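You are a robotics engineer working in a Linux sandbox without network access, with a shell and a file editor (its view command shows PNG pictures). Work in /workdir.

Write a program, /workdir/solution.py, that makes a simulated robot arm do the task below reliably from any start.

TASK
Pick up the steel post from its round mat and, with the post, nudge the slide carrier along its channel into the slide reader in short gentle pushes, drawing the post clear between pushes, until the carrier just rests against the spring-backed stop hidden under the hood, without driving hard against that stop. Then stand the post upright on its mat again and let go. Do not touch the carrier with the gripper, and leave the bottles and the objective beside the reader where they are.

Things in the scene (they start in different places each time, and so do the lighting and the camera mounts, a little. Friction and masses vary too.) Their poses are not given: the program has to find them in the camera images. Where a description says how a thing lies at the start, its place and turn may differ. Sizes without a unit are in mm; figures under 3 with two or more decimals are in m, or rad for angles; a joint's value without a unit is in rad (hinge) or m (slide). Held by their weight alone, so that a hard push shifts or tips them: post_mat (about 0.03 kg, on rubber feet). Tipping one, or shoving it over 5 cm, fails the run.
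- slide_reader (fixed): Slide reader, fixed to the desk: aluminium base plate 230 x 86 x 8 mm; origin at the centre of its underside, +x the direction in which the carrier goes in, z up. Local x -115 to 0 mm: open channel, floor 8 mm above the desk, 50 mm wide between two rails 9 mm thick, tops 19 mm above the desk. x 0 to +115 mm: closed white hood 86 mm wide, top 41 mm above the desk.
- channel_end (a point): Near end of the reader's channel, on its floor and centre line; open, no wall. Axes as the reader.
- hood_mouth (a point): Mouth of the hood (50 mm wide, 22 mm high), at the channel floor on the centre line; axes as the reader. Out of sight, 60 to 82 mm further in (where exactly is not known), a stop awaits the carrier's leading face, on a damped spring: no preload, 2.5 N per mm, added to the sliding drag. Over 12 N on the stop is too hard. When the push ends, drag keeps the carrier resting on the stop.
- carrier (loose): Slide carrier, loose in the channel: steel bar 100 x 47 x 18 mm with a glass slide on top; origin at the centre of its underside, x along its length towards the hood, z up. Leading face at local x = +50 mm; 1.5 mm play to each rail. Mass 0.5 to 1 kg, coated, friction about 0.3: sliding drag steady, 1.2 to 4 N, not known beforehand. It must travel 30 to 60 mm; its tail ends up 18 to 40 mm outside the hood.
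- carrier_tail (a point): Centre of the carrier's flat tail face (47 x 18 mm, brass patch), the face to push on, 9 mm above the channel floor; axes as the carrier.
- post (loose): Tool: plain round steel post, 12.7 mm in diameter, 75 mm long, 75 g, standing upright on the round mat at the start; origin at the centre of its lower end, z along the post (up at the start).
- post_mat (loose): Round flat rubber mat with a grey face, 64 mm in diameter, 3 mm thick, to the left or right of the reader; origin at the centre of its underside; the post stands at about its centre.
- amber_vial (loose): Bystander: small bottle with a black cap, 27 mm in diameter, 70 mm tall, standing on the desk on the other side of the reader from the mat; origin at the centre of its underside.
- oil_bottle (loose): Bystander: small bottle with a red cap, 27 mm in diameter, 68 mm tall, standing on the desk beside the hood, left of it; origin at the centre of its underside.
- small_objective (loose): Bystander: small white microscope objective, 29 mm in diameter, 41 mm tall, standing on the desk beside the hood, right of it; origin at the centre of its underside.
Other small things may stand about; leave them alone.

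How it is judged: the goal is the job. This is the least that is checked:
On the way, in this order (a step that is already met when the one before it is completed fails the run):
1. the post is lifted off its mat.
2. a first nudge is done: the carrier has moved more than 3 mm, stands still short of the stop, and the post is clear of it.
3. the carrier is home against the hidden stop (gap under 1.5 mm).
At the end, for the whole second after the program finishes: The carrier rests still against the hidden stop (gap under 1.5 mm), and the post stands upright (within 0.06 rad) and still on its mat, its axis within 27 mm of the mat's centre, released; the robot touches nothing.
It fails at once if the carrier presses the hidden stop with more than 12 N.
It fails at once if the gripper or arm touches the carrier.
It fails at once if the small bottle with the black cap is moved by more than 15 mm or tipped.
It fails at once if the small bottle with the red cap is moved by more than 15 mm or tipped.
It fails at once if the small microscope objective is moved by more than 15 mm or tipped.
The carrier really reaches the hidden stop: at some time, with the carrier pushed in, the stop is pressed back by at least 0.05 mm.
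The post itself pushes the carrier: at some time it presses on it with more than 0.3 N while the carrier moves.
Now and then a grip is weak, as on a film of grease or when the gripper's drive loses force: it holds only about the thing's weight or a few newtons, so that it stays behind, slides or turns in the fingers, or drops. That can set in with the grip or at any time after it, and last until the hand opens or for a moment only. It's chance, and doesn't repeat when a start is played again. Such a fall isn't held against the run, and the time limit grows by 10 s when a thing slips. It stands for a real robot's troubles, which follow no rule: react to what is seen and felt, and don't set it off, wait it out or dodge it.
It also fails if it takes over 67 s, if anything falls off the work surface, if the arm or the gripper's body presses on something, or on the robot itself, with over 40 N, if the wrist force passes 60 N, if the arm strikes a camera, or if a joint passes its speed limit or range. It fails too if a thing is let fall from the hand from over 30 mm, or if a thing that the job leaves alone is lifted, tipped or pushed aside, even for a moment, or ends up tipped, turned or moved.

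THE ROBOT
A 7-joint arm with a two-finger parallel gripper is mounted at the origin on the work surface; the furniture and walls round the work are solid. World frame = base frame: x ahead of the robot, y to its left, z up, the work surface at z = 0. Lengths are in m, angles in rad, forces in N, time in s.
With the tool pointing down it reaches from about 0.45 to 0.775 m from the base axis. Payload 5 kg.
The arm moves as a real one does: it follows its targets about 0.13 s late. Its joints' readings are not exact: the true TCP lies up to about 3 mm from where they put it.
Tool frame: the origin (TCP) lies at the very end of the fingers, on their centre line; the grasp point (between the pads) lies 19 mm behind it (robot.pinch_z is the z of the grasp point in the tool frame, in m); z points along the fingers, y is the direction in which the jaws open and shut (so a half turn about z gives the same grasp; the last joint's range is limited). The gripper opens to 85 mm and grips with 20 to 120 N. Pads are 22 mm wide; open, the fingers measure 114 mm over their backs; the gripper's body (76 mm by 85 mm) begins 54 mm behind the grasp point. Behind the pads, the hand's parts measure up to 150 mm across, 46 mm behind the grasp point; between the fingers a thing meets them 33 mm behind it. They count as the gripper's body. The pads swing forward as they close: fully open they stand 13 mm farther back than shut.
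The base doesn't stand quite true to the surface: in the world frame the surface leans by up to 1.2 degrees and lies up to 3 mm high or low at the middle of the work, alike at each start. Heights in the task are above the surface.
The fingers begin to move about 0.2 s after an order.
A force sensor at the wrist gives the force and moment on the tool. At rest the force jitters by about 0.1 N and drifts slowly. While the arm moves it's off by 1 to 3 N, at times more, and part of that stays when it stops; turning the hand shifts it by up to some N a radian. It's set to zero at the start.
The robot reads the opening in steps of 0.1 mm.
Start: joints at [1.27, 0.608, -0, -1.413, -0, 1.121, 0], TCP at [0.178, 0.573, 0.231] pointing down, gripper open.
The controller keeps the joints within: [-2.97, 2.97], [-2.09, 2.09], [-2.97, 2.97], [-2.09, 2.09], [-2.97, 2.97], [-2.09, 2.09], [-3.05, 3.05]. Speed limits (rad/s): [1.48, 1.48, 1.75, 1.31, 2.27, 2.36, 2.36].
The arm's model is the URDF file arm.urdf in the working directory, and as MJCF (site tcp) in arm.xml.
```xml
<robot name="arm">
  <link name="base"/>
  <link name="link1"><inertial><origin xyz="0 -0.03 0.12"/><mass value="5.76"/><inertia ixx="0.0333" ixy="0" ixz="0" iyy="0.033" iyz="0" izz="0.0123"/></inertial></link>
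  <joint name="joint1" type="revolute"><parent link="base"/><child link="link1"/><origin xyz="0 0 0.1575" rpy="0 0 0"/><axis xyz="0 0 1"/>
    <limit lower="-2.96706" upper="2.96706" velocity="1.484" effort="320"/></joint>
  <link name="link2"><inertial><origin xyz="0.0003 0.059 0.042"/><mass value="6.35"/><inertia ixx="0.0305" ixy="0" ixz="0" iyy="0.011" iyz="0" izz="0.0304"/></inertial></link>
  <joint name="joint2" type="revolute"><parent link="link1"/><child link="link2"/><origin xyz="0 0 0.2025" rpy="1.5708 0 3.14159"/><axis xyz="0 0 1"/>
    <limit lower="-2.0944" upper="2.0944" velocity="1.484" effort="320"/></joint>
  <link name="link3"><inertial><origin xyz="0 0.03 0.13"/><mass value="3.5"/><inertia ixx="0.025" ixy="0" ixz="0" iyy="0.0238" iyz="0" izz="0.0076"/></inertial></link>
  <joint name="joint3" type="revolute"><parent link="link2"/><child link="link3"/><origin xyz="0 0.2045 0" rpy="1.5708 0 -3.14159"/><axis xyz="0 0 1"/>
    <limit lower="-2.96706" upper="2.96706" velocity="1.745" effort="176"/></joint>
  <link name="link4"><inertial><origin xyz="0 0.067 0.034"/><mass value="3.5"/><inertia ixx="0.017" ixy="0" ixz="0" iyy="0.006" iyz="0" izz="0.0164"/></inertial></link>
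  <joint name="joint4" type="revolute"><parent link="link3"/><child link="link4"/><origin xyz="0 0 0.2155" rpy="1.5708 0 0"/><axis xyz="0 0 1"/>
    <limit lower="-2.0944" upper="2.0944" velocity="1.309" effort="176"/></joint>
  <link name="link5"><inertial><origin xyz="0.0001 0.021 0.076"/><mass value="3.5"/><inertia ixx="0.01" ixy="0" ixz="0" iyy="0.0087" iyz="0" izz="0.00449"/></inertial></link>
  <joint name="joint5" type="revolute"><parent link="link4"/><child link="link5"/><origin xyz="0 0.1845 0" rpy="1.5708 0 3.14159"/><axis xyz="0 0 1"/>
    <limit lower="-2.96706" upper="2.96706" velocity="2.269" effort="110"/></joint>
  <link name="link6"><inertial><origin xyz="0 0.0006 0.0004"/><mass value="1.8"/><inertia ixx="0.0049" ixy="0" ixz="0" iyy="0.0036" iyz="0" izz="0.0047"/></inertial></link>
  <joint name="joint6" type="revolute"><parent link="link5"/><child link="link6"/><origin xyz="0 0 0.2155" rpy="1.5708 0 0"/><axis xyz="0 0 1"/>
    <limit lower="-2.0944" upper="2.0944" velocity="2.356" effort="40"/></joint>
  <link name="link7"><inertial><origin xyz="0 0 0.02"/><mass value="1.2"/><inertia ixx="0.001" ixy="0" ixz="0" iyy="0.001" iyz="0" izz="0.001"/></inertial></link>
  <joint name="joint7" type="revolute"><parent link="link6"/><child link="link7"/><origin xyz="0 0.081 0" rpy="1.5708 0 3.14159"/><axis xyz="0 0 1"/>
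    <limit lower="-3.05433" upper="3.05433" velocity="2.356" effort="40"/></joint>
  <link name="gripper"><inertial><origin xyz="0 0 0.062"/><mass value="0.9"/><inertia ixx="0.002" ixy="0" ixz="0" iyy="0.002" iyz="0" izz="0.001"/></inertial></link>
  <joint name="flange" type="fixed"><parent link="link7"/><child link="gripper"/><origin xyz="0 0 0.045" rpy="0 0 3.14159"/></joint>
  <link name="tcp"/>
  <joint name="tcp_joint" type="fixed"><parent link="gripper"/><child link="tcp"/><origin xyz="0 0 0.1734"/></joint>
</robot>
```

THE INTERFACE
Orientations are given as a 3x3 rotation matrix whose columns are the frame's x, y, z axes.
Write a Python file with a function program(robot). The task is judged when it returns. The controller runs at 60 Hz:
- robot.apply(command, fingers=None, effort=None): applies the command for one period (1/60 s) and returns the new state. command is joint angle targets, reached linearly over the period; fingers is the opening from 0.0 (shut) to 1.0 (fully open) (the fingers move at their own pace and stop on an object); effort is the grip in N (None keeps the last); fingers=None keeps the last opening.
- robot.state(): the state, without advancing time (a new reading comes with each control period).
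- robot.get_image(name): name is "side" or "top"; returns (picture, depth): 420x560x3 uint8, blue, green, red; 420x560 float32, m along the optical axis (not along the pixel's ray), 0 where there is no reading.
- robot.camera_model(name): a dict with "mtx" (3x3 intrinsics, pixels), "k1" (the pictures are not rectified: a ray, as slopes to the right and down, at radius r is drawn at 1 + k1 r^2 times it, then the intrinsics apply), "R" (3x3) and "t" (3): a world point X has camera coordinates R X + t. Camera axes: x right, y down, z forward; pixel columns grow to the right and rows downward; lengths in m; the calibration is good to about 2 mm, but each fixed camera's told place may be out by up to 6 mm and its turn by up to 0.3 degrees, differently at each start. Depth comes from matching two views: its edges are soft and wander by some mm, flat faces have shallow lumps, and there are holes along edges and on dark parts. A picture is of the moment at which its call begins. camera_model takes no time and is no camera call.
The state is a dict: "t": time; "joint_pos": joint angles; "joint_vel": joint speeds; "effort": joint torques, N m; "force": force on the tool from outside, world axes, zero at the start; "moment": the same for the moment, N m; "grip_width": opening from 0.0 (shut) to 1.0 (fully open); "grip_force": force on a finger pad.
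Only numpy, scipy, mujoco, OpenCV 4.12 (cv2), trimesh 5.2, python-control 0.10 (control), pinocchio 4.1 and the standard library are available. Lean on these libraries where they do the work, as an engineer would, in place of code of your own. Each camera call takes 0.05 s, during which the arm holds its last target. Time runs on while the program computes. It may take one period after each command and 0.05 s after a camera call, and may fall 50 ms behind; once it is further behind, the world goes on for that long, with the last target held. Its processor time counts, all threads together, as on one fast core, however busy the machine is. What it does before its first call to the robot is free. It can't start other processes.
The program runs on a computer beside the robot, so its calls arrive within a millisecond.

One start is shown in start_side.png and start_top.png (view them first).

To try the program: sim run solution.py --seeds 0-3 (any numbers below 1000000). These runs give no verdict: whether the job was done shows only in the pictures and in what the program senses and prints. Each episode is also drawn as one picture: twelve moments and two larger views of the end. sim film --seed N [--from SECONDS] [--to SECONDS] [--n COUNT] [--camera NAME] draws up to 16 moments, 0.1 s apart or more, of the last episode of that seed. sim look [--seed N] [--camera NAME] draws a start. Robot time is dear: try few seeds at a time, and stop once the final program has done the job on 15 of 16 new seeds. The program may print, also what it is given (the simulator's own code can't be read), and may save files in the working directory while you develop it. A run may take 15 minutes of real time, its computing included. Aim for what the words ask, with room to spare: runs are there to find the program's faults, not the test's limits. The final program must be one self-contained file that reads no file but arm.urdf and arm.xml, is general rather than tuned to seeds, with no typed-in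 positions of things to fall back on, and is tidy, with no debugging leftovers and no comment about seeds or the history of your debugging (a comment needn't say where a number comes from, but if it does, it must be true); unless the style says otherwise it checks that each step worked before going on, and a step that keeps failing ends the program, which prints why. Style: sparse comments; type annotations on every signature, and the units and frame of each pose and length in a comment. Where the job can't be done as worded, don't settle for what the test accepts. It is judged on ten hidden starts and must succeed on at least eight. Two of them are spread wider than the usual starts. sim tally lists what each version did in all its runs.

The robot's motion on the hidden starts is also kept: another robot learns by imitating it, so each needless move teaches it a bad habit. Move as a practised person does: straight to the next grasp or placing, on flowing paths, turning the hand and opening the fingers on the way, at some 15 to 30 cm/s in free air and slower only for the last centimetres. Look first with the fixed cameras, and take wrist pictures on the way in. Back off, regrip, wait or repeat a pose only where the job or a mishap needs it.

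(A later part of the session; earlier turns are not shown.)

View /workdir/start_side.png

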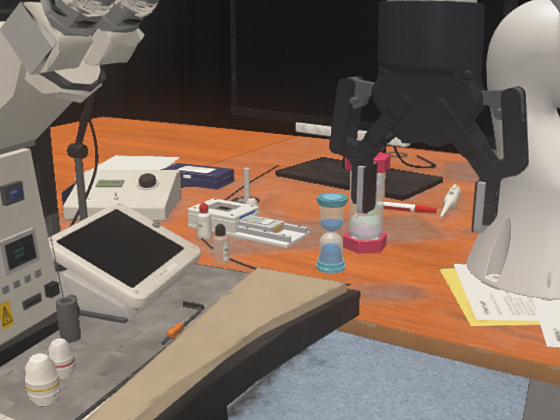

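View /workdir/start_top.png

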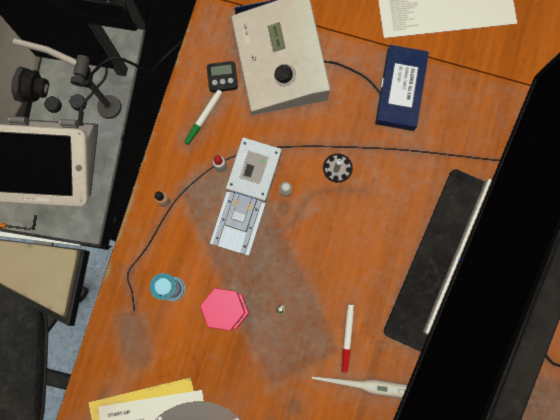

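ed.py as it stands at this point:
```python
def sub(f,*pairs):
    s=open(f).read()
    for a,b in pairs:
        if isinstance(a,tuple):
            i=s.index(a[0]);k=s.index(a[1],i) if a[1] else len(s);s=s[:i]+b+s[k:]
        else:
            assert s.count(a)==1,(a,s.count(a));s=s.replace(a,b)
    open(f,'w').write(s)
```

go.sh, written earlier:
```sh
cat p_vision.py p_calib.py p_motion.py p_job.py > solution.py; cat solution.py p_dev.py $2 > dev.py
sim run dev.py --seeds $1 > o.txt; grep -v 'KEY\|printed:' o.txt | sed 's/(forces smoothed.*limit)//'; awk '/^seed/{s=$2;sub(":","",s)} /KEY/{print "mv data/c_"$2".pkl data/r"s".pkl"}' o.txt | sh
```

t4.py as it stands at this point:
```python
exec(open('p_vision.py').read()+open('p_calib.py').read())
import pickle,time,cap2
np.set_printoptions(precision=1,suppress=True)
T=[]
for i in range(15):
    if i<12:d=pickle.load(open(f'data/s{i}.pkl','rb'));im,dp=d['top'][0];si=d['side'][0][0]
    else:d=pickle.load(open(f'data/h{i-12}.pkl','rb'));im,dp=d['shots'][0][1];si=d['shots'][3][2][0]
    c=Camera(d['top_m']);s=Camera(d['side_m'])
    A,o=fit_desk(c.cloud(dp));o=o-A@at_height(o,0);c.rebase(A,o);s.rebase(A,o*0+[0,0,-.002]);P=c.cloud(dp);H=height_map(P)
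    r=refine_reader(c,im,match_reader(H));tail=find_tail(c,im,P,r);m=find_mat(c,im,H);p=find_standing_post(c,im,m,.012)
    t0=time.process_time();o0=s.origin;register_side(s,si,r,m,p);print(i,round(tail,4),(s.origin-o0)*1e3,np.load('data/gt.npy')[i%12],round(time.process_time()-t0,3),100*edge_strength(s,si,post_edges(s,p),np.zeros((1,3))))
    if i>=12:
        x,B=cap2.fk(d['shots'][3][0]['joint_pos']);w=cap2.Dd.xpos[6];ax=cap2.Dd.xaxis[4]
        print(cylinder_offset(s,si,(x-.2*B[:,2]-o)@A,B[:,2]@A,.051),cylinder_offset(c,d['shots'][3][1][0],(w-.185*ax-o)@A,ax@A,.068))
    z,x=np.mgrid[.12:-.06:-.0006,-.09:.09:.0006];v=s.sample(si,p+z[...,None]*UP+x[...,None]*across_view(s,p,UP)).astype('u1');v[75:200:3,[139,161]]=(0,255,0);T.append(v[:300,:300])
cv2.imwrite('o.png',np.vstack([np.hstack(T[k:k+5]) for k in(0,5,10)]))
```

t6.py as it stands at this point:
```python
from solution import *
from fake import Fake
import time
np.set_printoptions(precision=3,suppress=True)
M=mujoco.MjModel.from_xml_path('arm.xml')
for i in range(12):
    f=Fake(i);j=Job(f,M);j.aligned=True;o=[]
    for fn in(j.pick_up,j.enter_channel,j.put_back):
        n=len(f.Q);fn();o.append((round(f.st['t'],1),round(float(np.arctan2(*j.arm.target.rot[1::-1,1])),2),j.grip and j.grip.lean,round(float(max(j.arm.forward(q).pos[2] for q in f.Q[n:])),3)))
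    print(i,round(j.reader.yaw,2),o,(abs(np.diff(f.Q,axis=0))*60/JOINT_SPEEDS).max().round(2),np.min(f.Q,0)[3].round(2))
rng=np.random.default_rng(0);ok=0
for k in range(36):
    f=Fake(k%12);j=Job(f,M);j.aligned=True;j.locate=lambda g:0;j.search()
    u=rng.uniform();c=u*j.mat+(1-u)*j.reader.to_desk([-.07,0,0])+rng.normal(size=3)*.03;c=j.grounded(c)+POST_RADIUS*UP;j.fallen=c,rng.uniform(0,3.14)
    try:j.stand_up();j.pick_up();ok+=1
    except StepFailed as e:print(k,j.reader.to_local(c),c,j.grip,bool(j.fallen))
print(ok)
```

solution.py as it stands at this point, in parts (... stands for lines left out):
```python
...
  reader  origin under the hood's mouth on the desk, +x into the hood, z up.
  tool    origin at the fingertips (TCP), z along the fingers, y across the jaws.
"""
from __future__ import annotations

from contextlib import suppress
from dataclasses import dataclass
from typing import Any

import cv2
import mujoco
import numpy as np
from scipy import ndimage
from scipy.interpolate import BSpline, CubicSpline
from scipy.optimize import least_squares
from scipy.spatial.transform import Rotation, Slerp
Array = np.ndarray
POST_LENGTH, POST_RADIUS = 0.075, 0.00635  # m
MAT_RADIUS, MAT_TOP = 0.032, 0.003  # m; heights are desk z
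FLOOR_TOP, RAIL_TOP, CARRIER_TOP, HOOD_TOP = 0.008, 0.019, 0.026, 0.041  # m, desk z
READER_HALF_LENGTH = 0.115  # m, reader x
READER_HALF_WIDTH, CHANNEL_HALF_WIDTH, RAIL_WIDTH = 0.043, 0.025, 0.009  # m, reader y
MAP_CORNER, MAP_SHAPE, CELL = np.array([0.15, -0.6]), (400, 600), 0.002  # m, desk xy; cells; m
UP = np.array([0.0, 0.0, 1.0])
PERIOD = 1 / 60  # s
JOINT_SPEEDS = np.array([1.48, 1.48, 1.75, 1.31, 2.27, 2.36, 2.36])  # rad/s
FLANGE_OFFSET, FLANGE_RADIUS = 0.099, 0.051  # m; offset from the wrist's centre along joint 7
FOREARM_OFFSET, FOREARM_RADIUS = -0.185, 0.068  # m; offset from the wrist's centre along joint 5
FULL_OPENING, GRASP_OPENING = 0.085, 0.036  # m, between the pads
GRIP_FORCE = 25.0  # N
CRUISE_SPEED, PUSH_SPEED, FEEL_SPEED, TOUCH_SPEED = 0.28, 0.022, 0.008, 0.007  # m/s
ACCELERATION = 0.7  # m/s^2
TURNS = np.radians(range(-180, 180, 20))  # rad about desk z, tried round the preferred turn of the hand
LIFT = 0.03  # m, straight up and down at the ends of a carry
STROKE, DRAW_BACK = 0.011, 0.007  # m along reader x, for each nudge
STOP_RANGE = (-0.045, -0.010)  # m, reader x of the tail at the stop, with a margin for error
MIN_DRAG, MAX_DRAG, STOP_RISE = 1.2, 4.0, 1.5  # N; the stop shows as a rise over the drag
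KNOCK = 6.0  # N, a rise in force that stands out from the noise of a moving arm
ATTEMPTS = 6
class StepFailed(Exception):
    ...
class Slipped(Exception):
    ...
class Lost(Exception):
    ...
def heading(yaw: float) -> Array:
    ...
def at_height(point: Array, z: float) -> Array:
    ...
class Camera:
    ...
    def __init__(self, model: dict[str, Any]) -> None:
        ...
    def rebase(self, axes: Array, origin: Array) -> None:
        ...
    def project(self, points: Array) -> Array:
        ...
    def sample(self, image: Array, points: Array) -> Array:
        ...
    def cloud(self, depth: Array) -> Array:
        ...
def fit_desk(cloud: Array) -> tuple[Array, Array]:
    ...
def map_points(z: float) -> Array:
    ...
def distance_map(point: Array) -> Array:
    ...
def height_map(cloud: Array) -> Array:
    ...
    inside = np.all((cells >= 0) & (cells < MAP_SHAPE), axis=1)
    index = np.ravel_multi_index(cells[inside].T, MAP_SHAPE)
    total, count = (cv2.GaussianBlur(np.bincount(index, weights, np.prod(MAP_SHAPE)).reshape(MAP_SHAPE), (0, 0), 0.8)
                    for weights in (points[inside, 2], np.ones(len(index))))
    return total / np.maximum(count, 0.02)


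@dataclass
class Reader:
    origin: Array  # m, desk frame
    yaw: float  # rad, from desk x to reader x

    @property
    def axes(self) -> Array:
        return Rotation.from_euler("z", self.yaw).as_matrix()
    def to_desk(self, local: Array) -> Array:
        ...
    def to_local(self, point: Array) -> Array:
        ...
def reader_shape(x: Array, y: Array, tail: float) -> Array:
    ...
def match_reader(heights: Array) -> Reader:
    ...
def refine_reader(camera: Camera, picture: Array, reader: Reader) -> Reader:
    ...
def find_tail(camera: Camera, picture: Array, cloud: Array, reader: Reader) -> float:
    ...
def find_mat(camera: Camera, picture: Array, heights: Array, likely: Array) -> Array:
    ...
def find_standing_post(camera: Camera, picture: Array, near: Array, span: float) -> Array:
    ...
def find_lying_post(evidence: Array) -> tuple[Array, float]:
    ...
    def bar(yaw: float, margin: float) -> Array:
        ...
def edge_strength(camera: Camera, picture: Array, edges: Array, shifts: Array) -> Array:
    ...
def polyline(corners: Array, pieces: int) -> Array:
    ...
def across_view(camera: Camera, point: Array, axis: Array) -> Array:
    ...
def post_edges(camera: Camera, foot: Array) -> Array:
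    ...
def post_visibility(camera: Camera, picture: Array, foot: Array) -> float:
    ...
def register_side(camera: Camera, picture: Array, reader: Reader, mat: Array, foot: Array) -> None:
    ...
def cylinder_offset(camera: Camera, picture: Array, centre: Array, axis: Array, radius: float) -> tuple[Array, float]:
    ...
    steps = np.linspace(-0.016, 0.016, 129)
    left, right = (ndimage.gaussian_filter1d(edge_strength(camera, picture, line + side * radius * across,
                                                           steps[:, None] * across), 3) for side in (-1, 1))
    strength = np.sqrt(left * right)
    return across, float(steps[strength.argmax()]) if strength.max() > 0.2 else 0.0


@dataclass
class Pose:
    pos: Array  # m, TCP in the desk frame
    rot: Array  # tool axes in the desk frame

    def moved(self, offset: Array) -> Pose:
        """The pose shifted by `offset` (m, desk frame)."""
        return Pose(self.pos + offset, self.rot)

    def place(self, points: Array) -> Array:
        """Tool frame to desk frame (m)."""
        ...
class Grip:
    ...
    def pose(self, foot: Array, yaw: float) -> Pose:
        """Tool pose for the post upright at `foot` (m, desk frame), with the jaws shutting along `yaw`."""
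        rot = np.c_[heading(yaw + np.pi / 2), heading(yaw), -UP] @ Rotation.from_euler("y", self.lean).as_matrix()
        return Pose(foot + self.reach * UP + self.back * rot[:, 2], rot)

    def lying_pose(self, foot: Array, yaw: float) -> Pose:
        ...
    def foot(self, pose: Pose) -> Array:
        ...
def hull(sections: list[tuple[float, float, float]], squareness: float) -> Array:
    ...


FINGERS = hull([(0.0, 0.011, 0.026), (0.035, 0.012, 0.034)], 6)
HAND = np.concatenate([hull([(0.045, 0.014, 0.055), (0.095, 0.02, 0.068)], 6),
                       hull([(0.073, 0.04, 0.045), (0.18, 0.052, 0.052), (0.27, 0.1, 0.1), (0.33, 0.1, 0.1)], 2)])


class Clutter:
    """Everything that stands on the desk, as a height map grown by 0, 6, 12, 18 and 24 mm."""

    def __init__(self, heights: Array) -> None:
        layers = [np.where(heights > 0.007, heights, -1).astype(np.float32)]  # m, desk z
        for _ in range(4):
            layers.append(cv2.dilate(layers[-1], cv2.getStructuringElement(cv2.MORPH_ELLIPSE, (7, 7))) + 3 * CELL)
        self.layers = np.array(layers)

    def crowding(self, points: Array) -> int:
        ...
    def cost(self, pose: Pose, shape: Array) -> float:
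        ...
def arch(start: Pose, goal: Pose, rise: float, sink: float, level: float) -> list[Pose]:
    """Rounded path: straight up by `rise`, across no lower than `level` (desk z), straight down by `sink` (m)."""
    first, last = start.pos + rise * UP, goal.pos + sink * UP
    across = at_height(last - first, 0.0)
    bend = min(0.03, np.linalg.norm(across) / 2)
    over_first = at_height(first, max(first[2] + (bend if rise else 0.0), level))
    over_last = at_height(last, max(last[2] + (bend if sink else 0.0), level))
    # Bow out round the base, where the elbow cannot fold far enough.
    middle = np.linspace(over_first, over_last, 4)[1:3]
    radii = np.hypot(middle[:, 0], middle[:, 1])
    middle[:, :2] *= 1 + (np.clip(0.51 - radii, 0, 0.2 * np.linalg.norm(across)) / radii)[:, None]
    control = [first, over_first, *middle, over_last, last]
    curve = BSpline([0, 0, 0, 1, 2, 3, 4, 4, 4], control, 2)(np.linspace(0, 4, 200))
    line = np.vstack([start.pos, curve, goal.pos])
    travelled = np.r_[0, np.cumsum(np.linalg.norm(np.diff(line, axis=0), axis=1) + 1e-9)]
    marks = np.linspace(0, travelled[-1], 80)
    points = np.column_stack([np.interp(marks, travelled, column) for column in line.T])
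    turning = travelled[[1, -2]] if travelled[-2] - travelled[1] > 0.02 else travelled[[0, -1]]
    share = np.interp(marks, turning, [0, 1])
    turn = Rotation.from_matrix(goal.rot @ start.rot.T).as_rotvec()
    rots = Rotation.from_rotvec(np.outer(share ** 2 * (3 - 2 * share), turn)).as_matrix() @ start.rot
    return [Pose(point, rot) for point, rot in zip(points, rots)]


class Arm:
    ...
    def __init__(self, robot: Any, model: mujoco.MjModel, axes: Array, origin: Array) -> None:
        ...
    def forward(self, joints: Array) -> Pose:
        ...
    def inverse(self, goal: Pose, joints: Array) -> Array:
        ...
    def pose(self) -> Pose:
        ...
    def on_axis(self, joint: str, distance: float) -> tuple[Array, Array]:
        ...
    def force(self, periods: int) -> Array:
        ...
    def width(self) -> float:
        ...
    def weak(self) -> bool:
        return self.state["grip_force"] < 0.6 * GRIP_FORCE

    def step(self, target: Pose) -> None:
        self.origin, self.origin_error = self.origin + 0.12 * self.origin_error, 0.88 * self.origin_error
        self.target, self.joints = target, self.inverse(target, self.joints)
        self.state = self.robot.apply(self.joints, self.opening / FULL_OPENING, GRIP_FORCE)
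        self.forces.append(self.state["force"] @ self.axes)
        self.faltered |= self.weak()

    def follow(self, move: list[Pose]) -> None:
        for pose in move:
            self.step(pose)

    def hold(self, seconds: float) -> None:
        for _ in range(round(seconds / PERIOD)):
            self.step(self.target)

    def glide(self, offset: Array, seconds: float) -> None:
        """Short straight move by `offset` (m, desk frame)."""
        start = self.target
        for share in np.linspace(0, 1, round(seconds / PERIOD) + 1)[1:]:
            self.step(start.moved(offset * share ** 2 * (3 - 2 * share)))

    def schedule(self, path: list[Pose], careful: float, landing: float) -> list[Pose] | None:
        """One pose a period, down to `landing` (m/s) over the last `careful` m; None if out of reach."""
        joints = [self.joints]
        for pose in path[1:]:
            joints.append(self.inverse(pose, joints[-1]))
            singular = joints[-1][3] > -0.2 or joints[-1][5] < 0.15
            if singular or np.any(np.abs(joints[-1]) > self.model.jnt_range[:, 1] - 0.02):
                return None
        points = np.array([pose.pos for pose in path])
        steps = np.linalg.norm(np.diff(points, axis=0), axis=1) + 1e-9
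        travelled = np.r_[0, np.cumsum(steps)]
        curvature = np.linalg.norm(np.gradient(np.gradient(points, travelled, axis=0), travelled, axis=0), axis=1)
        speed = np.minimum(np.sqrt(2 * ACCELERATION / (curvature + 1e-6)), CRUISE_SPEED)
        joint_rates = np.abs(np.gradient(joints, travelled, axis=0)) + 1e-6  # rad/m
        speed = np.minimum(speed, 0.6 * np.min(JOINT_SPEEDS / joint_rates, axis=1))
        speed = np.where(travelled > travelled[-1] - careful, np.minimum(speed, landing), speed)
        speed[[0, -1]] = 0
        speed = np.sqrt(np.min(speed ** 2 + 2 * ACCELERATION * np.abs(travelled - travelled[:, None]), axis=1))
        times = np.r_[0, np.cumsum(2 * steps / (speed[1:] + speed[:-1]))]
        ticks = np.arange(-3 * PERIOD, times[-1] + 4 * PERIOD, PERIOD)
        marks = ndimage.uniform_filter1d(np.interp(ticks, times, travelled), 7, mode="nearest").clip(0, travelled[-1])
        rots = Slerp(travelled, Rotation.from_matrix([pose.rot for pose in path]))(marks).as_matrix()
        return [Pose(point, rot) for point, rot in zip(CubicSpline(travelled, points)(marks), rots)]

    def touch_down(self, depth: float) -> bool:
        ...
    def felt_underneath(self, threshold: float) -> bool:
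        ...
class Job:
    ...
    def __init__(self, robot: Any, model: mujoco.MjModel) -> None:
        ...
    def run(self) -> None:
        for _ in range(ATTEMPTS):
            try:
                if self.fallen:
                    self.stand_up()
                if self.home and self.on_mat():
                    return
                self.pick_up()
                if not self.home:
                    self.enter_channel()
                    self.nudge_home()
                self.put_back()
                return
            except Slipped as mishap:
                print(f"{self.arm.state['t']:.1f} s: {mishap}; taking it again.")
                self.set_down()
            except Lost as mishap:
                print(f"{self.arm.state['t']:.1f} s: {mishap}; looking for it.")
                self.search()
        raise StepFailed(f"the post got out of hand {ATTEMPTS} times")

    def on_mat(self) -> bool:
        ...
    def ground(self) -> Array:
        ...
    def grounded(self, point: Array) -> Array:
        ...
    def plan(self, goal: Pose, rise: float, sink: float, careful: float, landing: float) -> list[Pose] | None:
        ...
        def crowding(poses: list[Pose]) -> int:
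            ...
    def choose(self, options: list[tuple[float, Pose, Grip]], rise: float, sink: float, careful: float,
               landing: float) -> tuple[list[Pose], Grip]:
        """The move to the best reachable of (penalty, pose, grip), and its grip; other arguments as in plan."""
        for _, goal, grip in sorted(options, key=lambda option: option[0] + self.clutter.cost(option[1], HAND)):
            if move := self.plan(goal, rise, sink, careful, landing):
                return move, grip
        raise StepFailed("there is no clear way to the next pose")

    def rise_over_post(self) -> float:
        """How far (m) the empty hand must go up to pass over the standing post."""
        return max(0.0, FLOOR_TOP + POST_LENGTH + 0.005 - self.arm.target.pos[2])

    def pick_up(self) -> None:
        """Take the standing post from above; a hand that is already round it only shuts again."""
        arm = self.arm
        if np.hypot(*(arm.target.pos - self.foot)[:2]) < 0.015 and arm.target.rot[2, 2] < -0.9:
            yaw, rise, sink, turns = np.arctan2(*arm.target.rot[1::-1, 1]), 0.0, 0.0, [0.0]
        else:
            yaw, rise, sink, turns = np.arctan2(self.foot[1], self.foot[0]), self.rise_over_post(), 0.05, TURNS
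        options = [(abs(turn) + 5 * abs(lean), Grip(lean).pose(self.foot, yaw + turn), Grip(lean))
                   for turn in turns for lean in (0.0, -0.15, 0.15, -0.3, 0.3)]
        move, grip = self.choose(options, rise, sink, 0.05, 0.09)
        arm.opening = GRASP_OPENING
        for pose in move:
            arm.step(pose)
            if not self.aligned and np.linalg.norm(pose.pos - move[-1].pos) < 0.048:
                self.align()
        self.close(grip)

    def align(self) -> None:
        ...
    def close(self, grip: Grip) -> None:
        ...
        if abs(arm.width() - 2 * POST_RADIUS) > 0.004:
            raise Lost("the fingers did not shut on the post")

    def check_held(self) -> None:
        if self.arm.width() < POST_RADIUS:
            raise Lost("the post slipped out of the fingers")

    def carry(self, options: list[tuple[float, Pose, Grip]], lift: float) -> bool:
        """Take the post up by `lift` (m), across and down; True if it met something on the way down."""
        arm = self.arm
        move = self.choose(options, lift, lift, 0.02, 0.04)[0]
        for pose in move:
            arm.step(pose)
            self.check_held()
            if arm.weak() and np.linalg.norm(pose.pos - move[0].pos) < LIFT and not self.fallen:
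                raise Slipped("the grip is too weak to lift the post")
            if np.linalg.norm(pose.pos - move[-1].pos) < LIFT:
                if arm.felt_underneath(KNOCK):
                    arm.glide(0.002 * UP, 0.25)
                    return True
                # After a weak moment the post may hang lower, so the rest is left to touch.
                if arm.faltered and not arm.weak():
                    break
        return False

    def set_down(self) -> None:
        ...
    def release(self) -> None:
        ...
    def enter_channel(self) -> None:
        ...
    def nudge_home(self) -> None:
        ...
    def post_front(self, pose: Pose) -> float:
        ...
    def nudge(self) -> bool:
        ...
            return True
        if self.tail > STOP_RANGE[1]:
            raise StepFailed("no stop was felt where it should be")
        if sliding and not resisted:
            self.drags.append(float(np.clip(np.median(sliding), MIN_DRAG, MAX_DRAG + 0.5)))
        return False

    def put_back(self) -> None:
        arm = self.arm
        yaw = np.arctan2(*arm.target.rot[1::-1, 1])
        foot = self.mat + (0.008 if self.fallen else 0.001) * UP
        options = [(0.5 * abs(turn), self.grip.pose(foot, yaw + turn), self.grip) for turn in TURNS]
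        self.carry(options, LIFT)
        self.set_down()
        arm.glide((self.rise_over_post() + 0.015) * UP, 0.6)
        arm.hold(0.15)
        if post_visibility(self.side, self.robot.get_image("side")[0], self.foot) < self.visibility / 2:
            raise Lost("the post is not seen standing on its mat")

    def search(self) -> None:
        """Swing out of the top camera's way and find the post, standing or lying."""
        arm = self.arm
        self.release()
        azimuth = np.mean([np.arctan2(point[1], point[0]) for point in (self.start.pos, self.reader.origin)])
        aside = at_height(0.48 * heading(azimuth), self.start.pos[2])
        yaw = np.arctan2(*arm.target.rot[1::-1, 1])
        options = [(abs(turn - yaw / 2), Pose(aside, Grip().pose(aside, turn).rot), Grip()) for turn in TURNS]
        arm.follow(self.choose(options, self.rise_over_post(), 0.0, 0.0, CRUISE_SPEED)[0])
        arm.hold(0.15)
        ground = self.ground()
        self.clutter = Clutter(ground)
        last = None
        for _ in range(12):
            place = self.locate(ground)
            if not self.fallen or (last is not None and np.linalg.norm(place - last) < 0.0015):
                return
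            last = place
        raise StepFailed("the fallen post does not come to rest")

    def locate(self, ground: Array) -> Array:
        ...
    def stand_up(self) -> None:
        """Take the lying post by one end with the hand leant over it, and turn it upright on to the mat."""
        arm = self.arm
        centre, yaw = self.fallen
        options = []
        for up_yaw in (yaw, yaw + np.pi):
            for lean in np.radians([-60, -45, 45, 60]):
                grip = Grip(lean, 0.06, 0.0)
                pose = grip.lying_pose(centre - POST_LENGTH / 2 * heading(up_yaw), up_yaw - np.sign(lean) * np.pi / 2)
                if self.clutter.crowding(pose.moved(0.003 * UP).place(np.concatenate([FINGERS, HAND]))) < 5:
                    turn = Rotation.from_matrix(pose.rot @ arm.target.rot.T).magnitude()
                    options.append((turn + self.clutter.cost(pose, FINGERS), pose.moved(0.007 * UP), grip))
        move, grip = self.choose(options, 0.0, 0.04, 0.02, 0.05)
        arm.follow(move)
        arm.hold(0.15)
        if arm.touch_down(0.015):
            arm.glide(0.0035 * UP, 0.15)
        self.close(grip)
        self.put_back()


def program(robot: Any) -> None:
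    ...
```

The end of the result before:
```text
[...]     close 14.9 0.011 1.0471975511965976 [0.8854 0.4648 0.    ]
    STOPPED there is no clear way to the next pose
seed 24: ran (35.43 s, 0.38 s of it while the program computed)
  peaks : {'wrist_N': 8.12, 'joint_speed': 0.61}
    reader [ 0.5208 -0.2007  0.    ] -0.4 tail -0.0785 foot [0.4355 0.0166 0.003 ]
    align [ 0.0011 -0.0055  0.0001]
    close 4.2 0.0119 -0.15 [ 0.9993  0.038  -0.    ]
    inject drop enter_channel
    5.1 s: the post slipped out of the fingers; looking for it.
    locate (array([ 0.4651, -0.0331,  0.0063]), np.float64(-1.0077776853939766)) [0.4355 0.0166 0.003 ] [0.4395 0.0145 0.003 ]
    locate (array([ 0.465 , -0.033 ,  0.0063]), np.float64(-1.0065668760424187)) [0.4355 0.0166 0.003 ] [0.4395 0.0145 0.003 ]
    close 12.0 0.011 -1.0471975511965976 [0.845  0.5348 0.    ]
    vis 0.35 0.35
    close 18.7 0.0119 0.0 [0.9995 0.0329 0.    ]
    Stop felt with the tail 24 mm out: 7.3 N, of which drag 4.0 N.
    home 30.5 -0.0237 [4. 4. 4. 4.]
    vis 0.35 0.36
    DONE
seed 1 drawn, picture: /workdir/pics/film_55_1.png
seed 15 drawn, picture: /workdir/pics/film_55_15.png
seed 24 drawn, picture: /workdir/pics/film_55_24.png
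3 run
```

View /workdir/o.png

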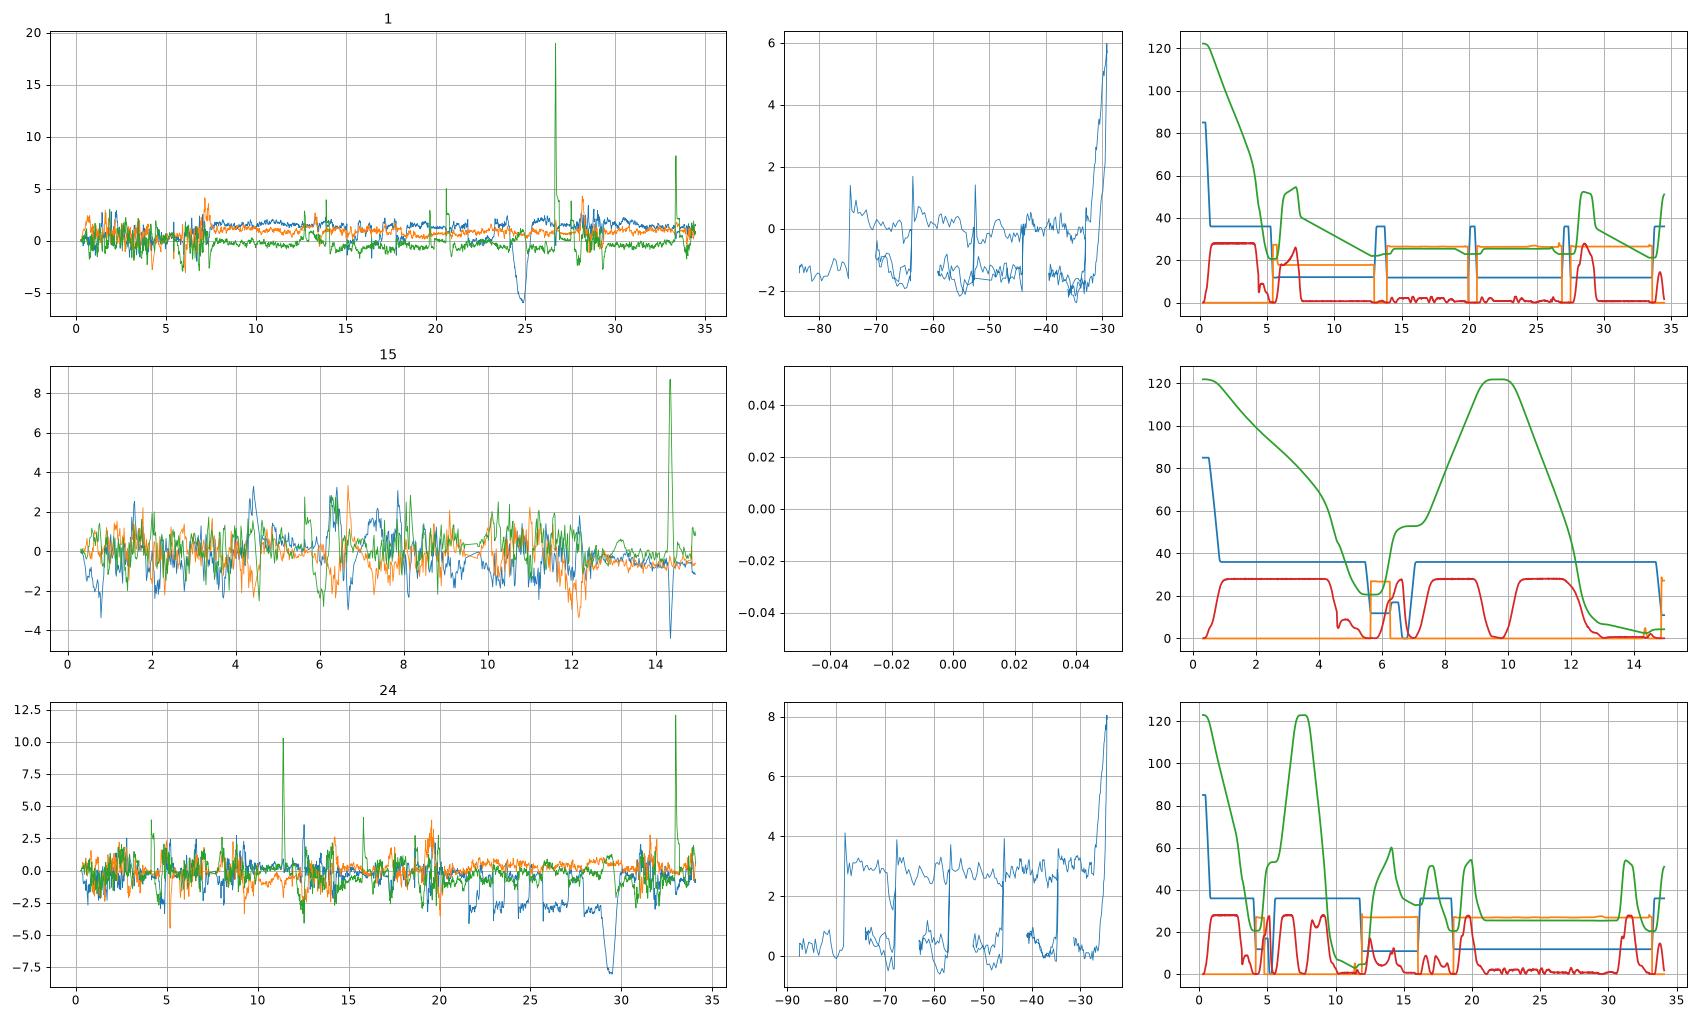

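```bash
cd /workdir; python3 - <<'E'
from ed import sub
sub('p_motion.py',('< 0.6 * GRIP_FORCE','< 0.85 * GRIP_FORCE'),
('''@dataclass
class Pose:''','''def tool_axes(yaw: float, lean: float) -> Array:
    """Tool axes (desk frame) with the jaws level along `yaw` and the fingers `lean` off straight down (rad)."""
    side = heading(yaw + np.pi / 2)
    return np.array([np.cos(lean) * side + np.sin(lean) * UP, heading(yaw), np.sin(lean) * side - np.cos(lean) * UP]).T


@dataclass
class Pose:'''),
('''    def moved(self''','''    @property
    def yaw(self) -> float:
        return np.arctan2(self.rot[1, 1], self.rot[0, 1])

    @property
    def lean(self) -> float:
        return np.arctan2(self.rot[2, 0], -self.rot[2, 2])

    def moved(self'''),
(('        rot = np.c_[heading','        return Pose(foot + self.reach'),'        rot = tool_axes(yaw, self.lean)\n'),
(('    turn = Rotation.from_matrix(goal.rot','class Arm'),'''    share = share ** 2 * (3 - 2 * share)
    turn = (goal.yaw - start.yaw + np.pi) % (2 * np.pi) - np.pi
    return [Pose(point, tool_axes(start.yaw + part * turn, start.lean + part * (goal.lean - start.lean)))
            for point, part in zip(points, share)]


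@dataclass
class Approach:
    """How a move begins and ends."""
    rise: float  # m, straight up at first
    sink: float  # m, straight down at the end
    careful: float = 0.0  # m, the last stretch, taken at the landing speed
    landing: float = CRUISE_SPEED  # m/s


@dataclass
class Move:
    poses: list[Pose]  # one for each period
    joints: Array  # rad, at the end


'''),
(('    def schedule(','        for pose in path[1:]'),'''    def schedule(self, start: Array, path: list[Pose], approach: Approach) -> Move | None:
        """Time a path from the joint angles `start`; None if the arm cannot follow it."""
        joints = [start]
'''),('- careful, np.minimum(speed, landing)','- approach.careful, np.minimum(speed, approach.landing)'),
('return [Pose(point, rot) for point, rot in zip(CubicSpline(travelled, points)(marks), rots)]','return Move([Pose(point, rot) for point, rot in zip(CubicSpline(travelled, points)(marks), rots)], joints[-1])'),
('move: list[Pose]) -> None:\n        for pose in move:','poses: list[Pose]) -> None:\n        for pose in poses:'),
('''

class Clutter''','''WHOLE_HAND = np.concatenate([FINGERS, HAND])


class Clutter'''),
('''def hull(''','''Option = tuple[float, Pose, Grip]  # penalty, goal, and the grip that goes with it


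def hull('''))
sub('p_job.py',
(('    def plan(','    def rise_over'),'''    def plan(self, joints: Array, goal: Pose, approach: Approach, load: Grip | None) -> Move | None:
        """The lowest arch from `joints` to `goal` on which the hand and its load keep clear of things."""

        def crowding(poses: list[Pose]) -> int:
            feet = [load.foot(pose) - POST_RADIUS * UP for pose in poses if load]
            return self.clutter.crowding(np.vstack([pose.place(WHOLE_HAND) for pose in poses] + feet))

        start = self.arm.forward(joints)
        ends = [start.moved(approach.rise * UP), goal.moved(approach.sink * UP)]
        unavoidable = crowding([end.moved(0.1 * UP) for end in ends])
        if unavoidable > 3:
            return None
        for level in min(end.pos[2] for end in ends) + np.arange(0, 0.25, 0.02):
            path = arch(start, goal, approach.rise, approach.sink, level)
            between = [pose for pose in path[::2]
                       if all(np.hypot(*(pose.pos - end.pos)[:2]) > 0.015 or np.abs(pose.rot - end.rot).max() > 0.2
                              for end in ends)]
            if not between or crowding(between) <= unavoidable:
                return self.arm.schedule(joints, path, approach)
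        return None

    def moves(self, joints: Array, options: list[Option], approach: Approach,
              load: Grip | None) -> Iterator[tuple[Move, Grip]]:
        """The options that can be reached from `joints`, best first."""
        for _, goal, grip in sorted(options, key=lambda option: option[0] + self.clutter.cost(option[1], HAND)):
            if move := self.plan(joints, goal, approach, load):
                yield move, grip

    def choose(self, options: list[Option], approach: Approach) -> tuple[list[Pose], Grip]:
        for move, grip in self.moves(self.arm.joints, options, approach, self.grip):
            return move.poses, grip
        raise StepFailed("there is no clear way to the next pose")

'''),
('arm.target.rot[2, 2] < -0.9','abs(arm.target.lean) < 0.4'),
('turns = np.arctan2(*arm.target.rot[1::-1, 1]),','turns = arm.target.yaw,'),
('options, rise, sink, 0.05, 0.09)','options, Approach(rise, sink, 0.05, 0.09))'),
('options: list[tuple[float, Pose, Grip]], lift','options: list[Option], lift'),
('options, lift, lift, 0.02, 0.04)','options, Approach(lift, lift, 0.02, 0.04))'),
(('    def put_back','        self.set_down()\n        arm.glide(('),'''    def over_mat(self, grip: Grip, yaw: float) -> list[Option]:
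        """Ways to hold the post just over the mat's centre, the nearer to `yaw` the better."""
        foot = self.mat + (0.008 if self.fallen else 0.001) * UP
        return [(0.5 * abs(turn), grip.pose(foot, yaw + turn), grip) for turn in TURNS]

    def put_back(self) -> None:
        arm = self.arm
        self.carry(self.over_mat(self.grip, arm.target.yaw), LIFT)
'''),
(('        yaw = np.arctan2(*arm.target.rot[1::-1, 1])\n        options = [(abs(turn - yaw','        arm.hold(0.15)\n        ground'),'''        options = [(abs(yaw - arm.target.yaw / 2), Pose(aside, tool_axes(yaw, 0.0)), Grip()) for yaw in TURNS]
        arm.follow(self.choose(options, Approach(self.rise_over_post(), 0.0))[0])
'''),
('np.concatenate([FINGERS, HAND]))) < 5','WHOLE_HAND)) < 5'),
('''        move, grip = self.choose(options, 0.0, 0.04, 0.02, 0.05)
        arm.follow(move)
''','''        for move, grip in self.moves(arm.joints, options, Approach(0.0, 0.04, 0.02, 0.05), None):
            if any(self.moves(move.joints, self.over_mat(grip, move.poses[-1].yaw), Approach(LIFT, LIFT), grip)):
                break
        else:
            raise StepFailed("the fallen post lies where the hand cannot take it and turn it upright")
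        arm.follow(move.poses)
'''))
sub('p_vision.py',('import Any','import Any, Iterator'))
sub('t6.py',('range(36)','range(60)'),('k%12','k%30'),('bool(j.fallen))','bool(j.fallen),e)'))
E
cat p_vision.py p_calib.py p_motion.py p_job.py > solution.py; time OMP_NUM_THREADS=1 python3 t6.py;  awk 'length>120' solution.py; sh go.sh 15,21 inj.py
```

```text
0 -0.52 [(4.8, -0.43, 0.0, 0.246), (7.3, -0.52, 0.0, 0.111), (11.6, -0.52, None, 0.112)] 0.57 -1.95
1 0.55 [(5.1, -0.48, 0.0, 0.245), (7.7, 0.55, 0.0, 0.109), (12.1, 0.55, None, 0.11)] 0.61 -1.97
2 -0.0 [(3.7, 0.16, 0.0, 0.246), (5.9, -0.0, 0.0, 0.109), (9.9, -0.0, None, 0.11)] 0.38 -1.94
3 -0.16 [(4.2, -0.05, 0.0, 0.251), (6.6, -0.16, 0.0, 0.109), (10.7, -0.16, None, 0.11)] 0.6 -1.95
4 -0.26 [(5.0, -0.49, 0.0, 0.247), (7.3, -0.26, 0.0, 0.109), (11.3, -0.26, None, 0.11)] 0.56 -1.86
5 -0.13 [(5.4, -0.6, 0.0, 0.246), (8.0, -0.13, 0.0, 0.109), (12.4, -0.13, None, 0.11)] 0.6 -1.89
6 0.28 [(4.9, -0.57, 0.0, 0.248), (7.1, 0.28, 0.0, 0.109), (11.0, 0.28, None, 0.11)] 0.52 -1.94
7 -0.35 [(5.0, -0.6, 0.0, 0.248), (7.1, -0.35, 0.0, 0.109), (11.1, -0.35, None, 0.11)] 0.4 -1.89
8 0.04 [(5.1, -0.55, 0.0, 0.247), (7.2, 0.04, 0.0, 0.109), (11.2, 0.04, None, 0.11)] 0.6 -1.87
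9 -0.34 [(3.8, 0.07, 0.0, 0.248), (6.5, -0.34, 0.0, 0.109), (10.9, -0.34, None, 0.11)] 0.38 -1.85
10 -0.33 [(5.2, -0.66, 0.0, 0.244), (7.6, -0.33, 0.0, 0.109), (11.8, -0.33, None, 0.11)] 0.53 -1.91
11 -0.16 [(5.2, -0.62, 0.0, 0.247), (7.5, -0.16, 0.0, 0.109), (11.6, -0.16, None, 0.11)] 0.6 -1.9
0 [ 0.041 -0.074  0.006] [ 0.529 -0.172  0.006] None True the fallen post lies where the hand cannot take it and turn it upright
6 [-0.127 -0.101  0.006] [ 0.439 -0.238  0.006] None True the fallen post lies where the hand cannot take it and turn it upright
7 [-0.089 -0.058  0.006] [ 0.467 -0.214  0.006] None True the fallen post lies where the hand cannot take it and turn it upright
10 [-0.03  -0.159  0.006] [ 0.445 -0.333  0.006] Grip(lean=np.float64(1.0471975511965976), reach=0.06, back=0.0) True there is no clear way to the next pose
12 [-0.11   0.105  0.009] [ 0.444 -0.021  0.009] Grip(lean=np.float64(1.0471975511965976), reach=0.06, back=0.0) True there is no clear way to the next pose
15 [ 0.066 -0.056  0.006] [ 0.55  -0.292  0.006] None True the fallen post lies where the hand cannot take it and turn it upright
25 [-0.072 -0.049  0.006] [ 0.469 -0.303  0.006] None True the fallen post lies where the hand cannot take it and turn it upright
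26 [-0.026  0.071  0.006] [ 0.517 -0.111  0.006] None True the fallen post lies where the hand cannot take it and turn it upright
27 [-0.111 -0.115  0.006] [ 0.439 -0.23   0.006] None True the fallen post lies where the hand cannot take it and turn it upright
28 [-0.01  -0.066  0.006] [ 0.573 -0.183  0.006] None True the fallen post lies where the hand cannot take it and turn it upright
33 [0.025 0.047 0.006] [ 0.563 -0.116  0.006] None True the fallen post lies where the hand cannot take it and turn it upright
34 [ 0.029 -0.112  0.006] [ 0.602 -0.272  0.006] None True the fallen post lies where the hand cannot take it and turn it upright
35 [ 0.009 -0.18   0.006] [ 0.583 -0.315  0.006] None True the fallen post lies where the hand cannot take it and turn it upright
36 [-0.096 -0.039  0.014] [ 0.451 -0.171  0.014] None True the fallen post lies where the hand cannot take it and turn it upright
46 [0.019 0.123 0.006] [ 0.532 -0.059  0.006] None True the fallen post lies where the hand cannot take it and turn it upright
48 [-0.013 -0.038  0.014] [ 0.49  -0.236  0.014] None True the fallen post lies where the hand cannot take it and turn it upright
49 [-0.016  0.018  0.032] [ 0.571 -0.05   0.032] None True the fallen post lies where the hand cannot take it and turn it upright
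56 [0.048 0.064 0.006] [ 0.586 -0.082  0.006] None True the fallen post lies where the hand cannot take it and turn it upright
57 [-0.181 -0.117  0.006] [ 0.371 -0.216  0.006] None True the fallen post lies where the hand cannot take it and turn it upright
41
seed 15: ran (11.21 s, 0.57 s of it while the program computed)
  peaks : {'wrist_N': 3.69, 'joint_speed': 0.44}
    reader [ 0.5433 -0.2057  0.    ] -0.79 tail -0.075 foot [ 0.4973 -0.3863  0.003 ]
    align [-0.0026 -0.0028  0.0001]
    close 5.8 0.0119 0.0 [ 0.7897 -0.6134  0.    ]
    inject drop enter_channel
    6.7 s: the post slipped out of the fingers; looking for it.
    locate (array([ 0.4711, -0.3279,  0.0063]), np.float64(-1.0965200951545093)) [ 0.4973 -0.3863  0.003 ] [ 0.4978 -0.3817  0.003 ]
    locate (array([ 0.4711, -0.328 ,  0.0063]), np.float64(-1.0980228584705254)) [ 0.4973 -0.3863  0.003 ] [ 0.4978 -0.3817  0.003 ]
    STOPPED the fallen post lies where the hand cannot take it and turn it upright
seed 21: ran (30.92 s, 0.65 s of it while the program computed)
  peaks : {'wrist_N': 6.44, 'joint_speed': 0.6}
    reader [ 0.5319 -0.2252  0.    ] -0.3 tail -0.078 foot [0.5416 0.0861 0.003 ]
    align [-0.0082 -0.0047  0.0001]
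    close 4.3 0.0119 0.0 [0.9876 0.157  0.    ]
    Stop felt with the tail 23 mm out: 4.6 N, of which drag 1.8 N.
    home 16.5 -0.0232 [1.8414 1.736  1.5348 1.8539]
    inject drop put_back
    17.9 s: the post slipped out of the fingers; looking for it.
    locate (array([ 0.5257, -0.0065,  0.0063]), np.float64(1.4209753615315042)) [0.5416 0.0861 0.003 ] [0.5395 0.0866 0.003 ]
    locate (array([ 0.5258, -0.0064,  0.0063]), np.float64(1.4216510841890204)) [0.5416 0.0861 0.003 ] [0.5396 0.0866 0.003 ]
    close 24.4 0.011 -1.0471975511965976 [ 0.9889 -0.1486  0.    ]
    vis 0.42 0.42
    DONE
seed 15 drawn, picture: /workdir/pics/film_57_15.png
seed 21 drawn, picture: /workdir/pics/film_57_21.png
2 run

real	0m46.447s
user	0m45.652s
sys	0m0.900s
```

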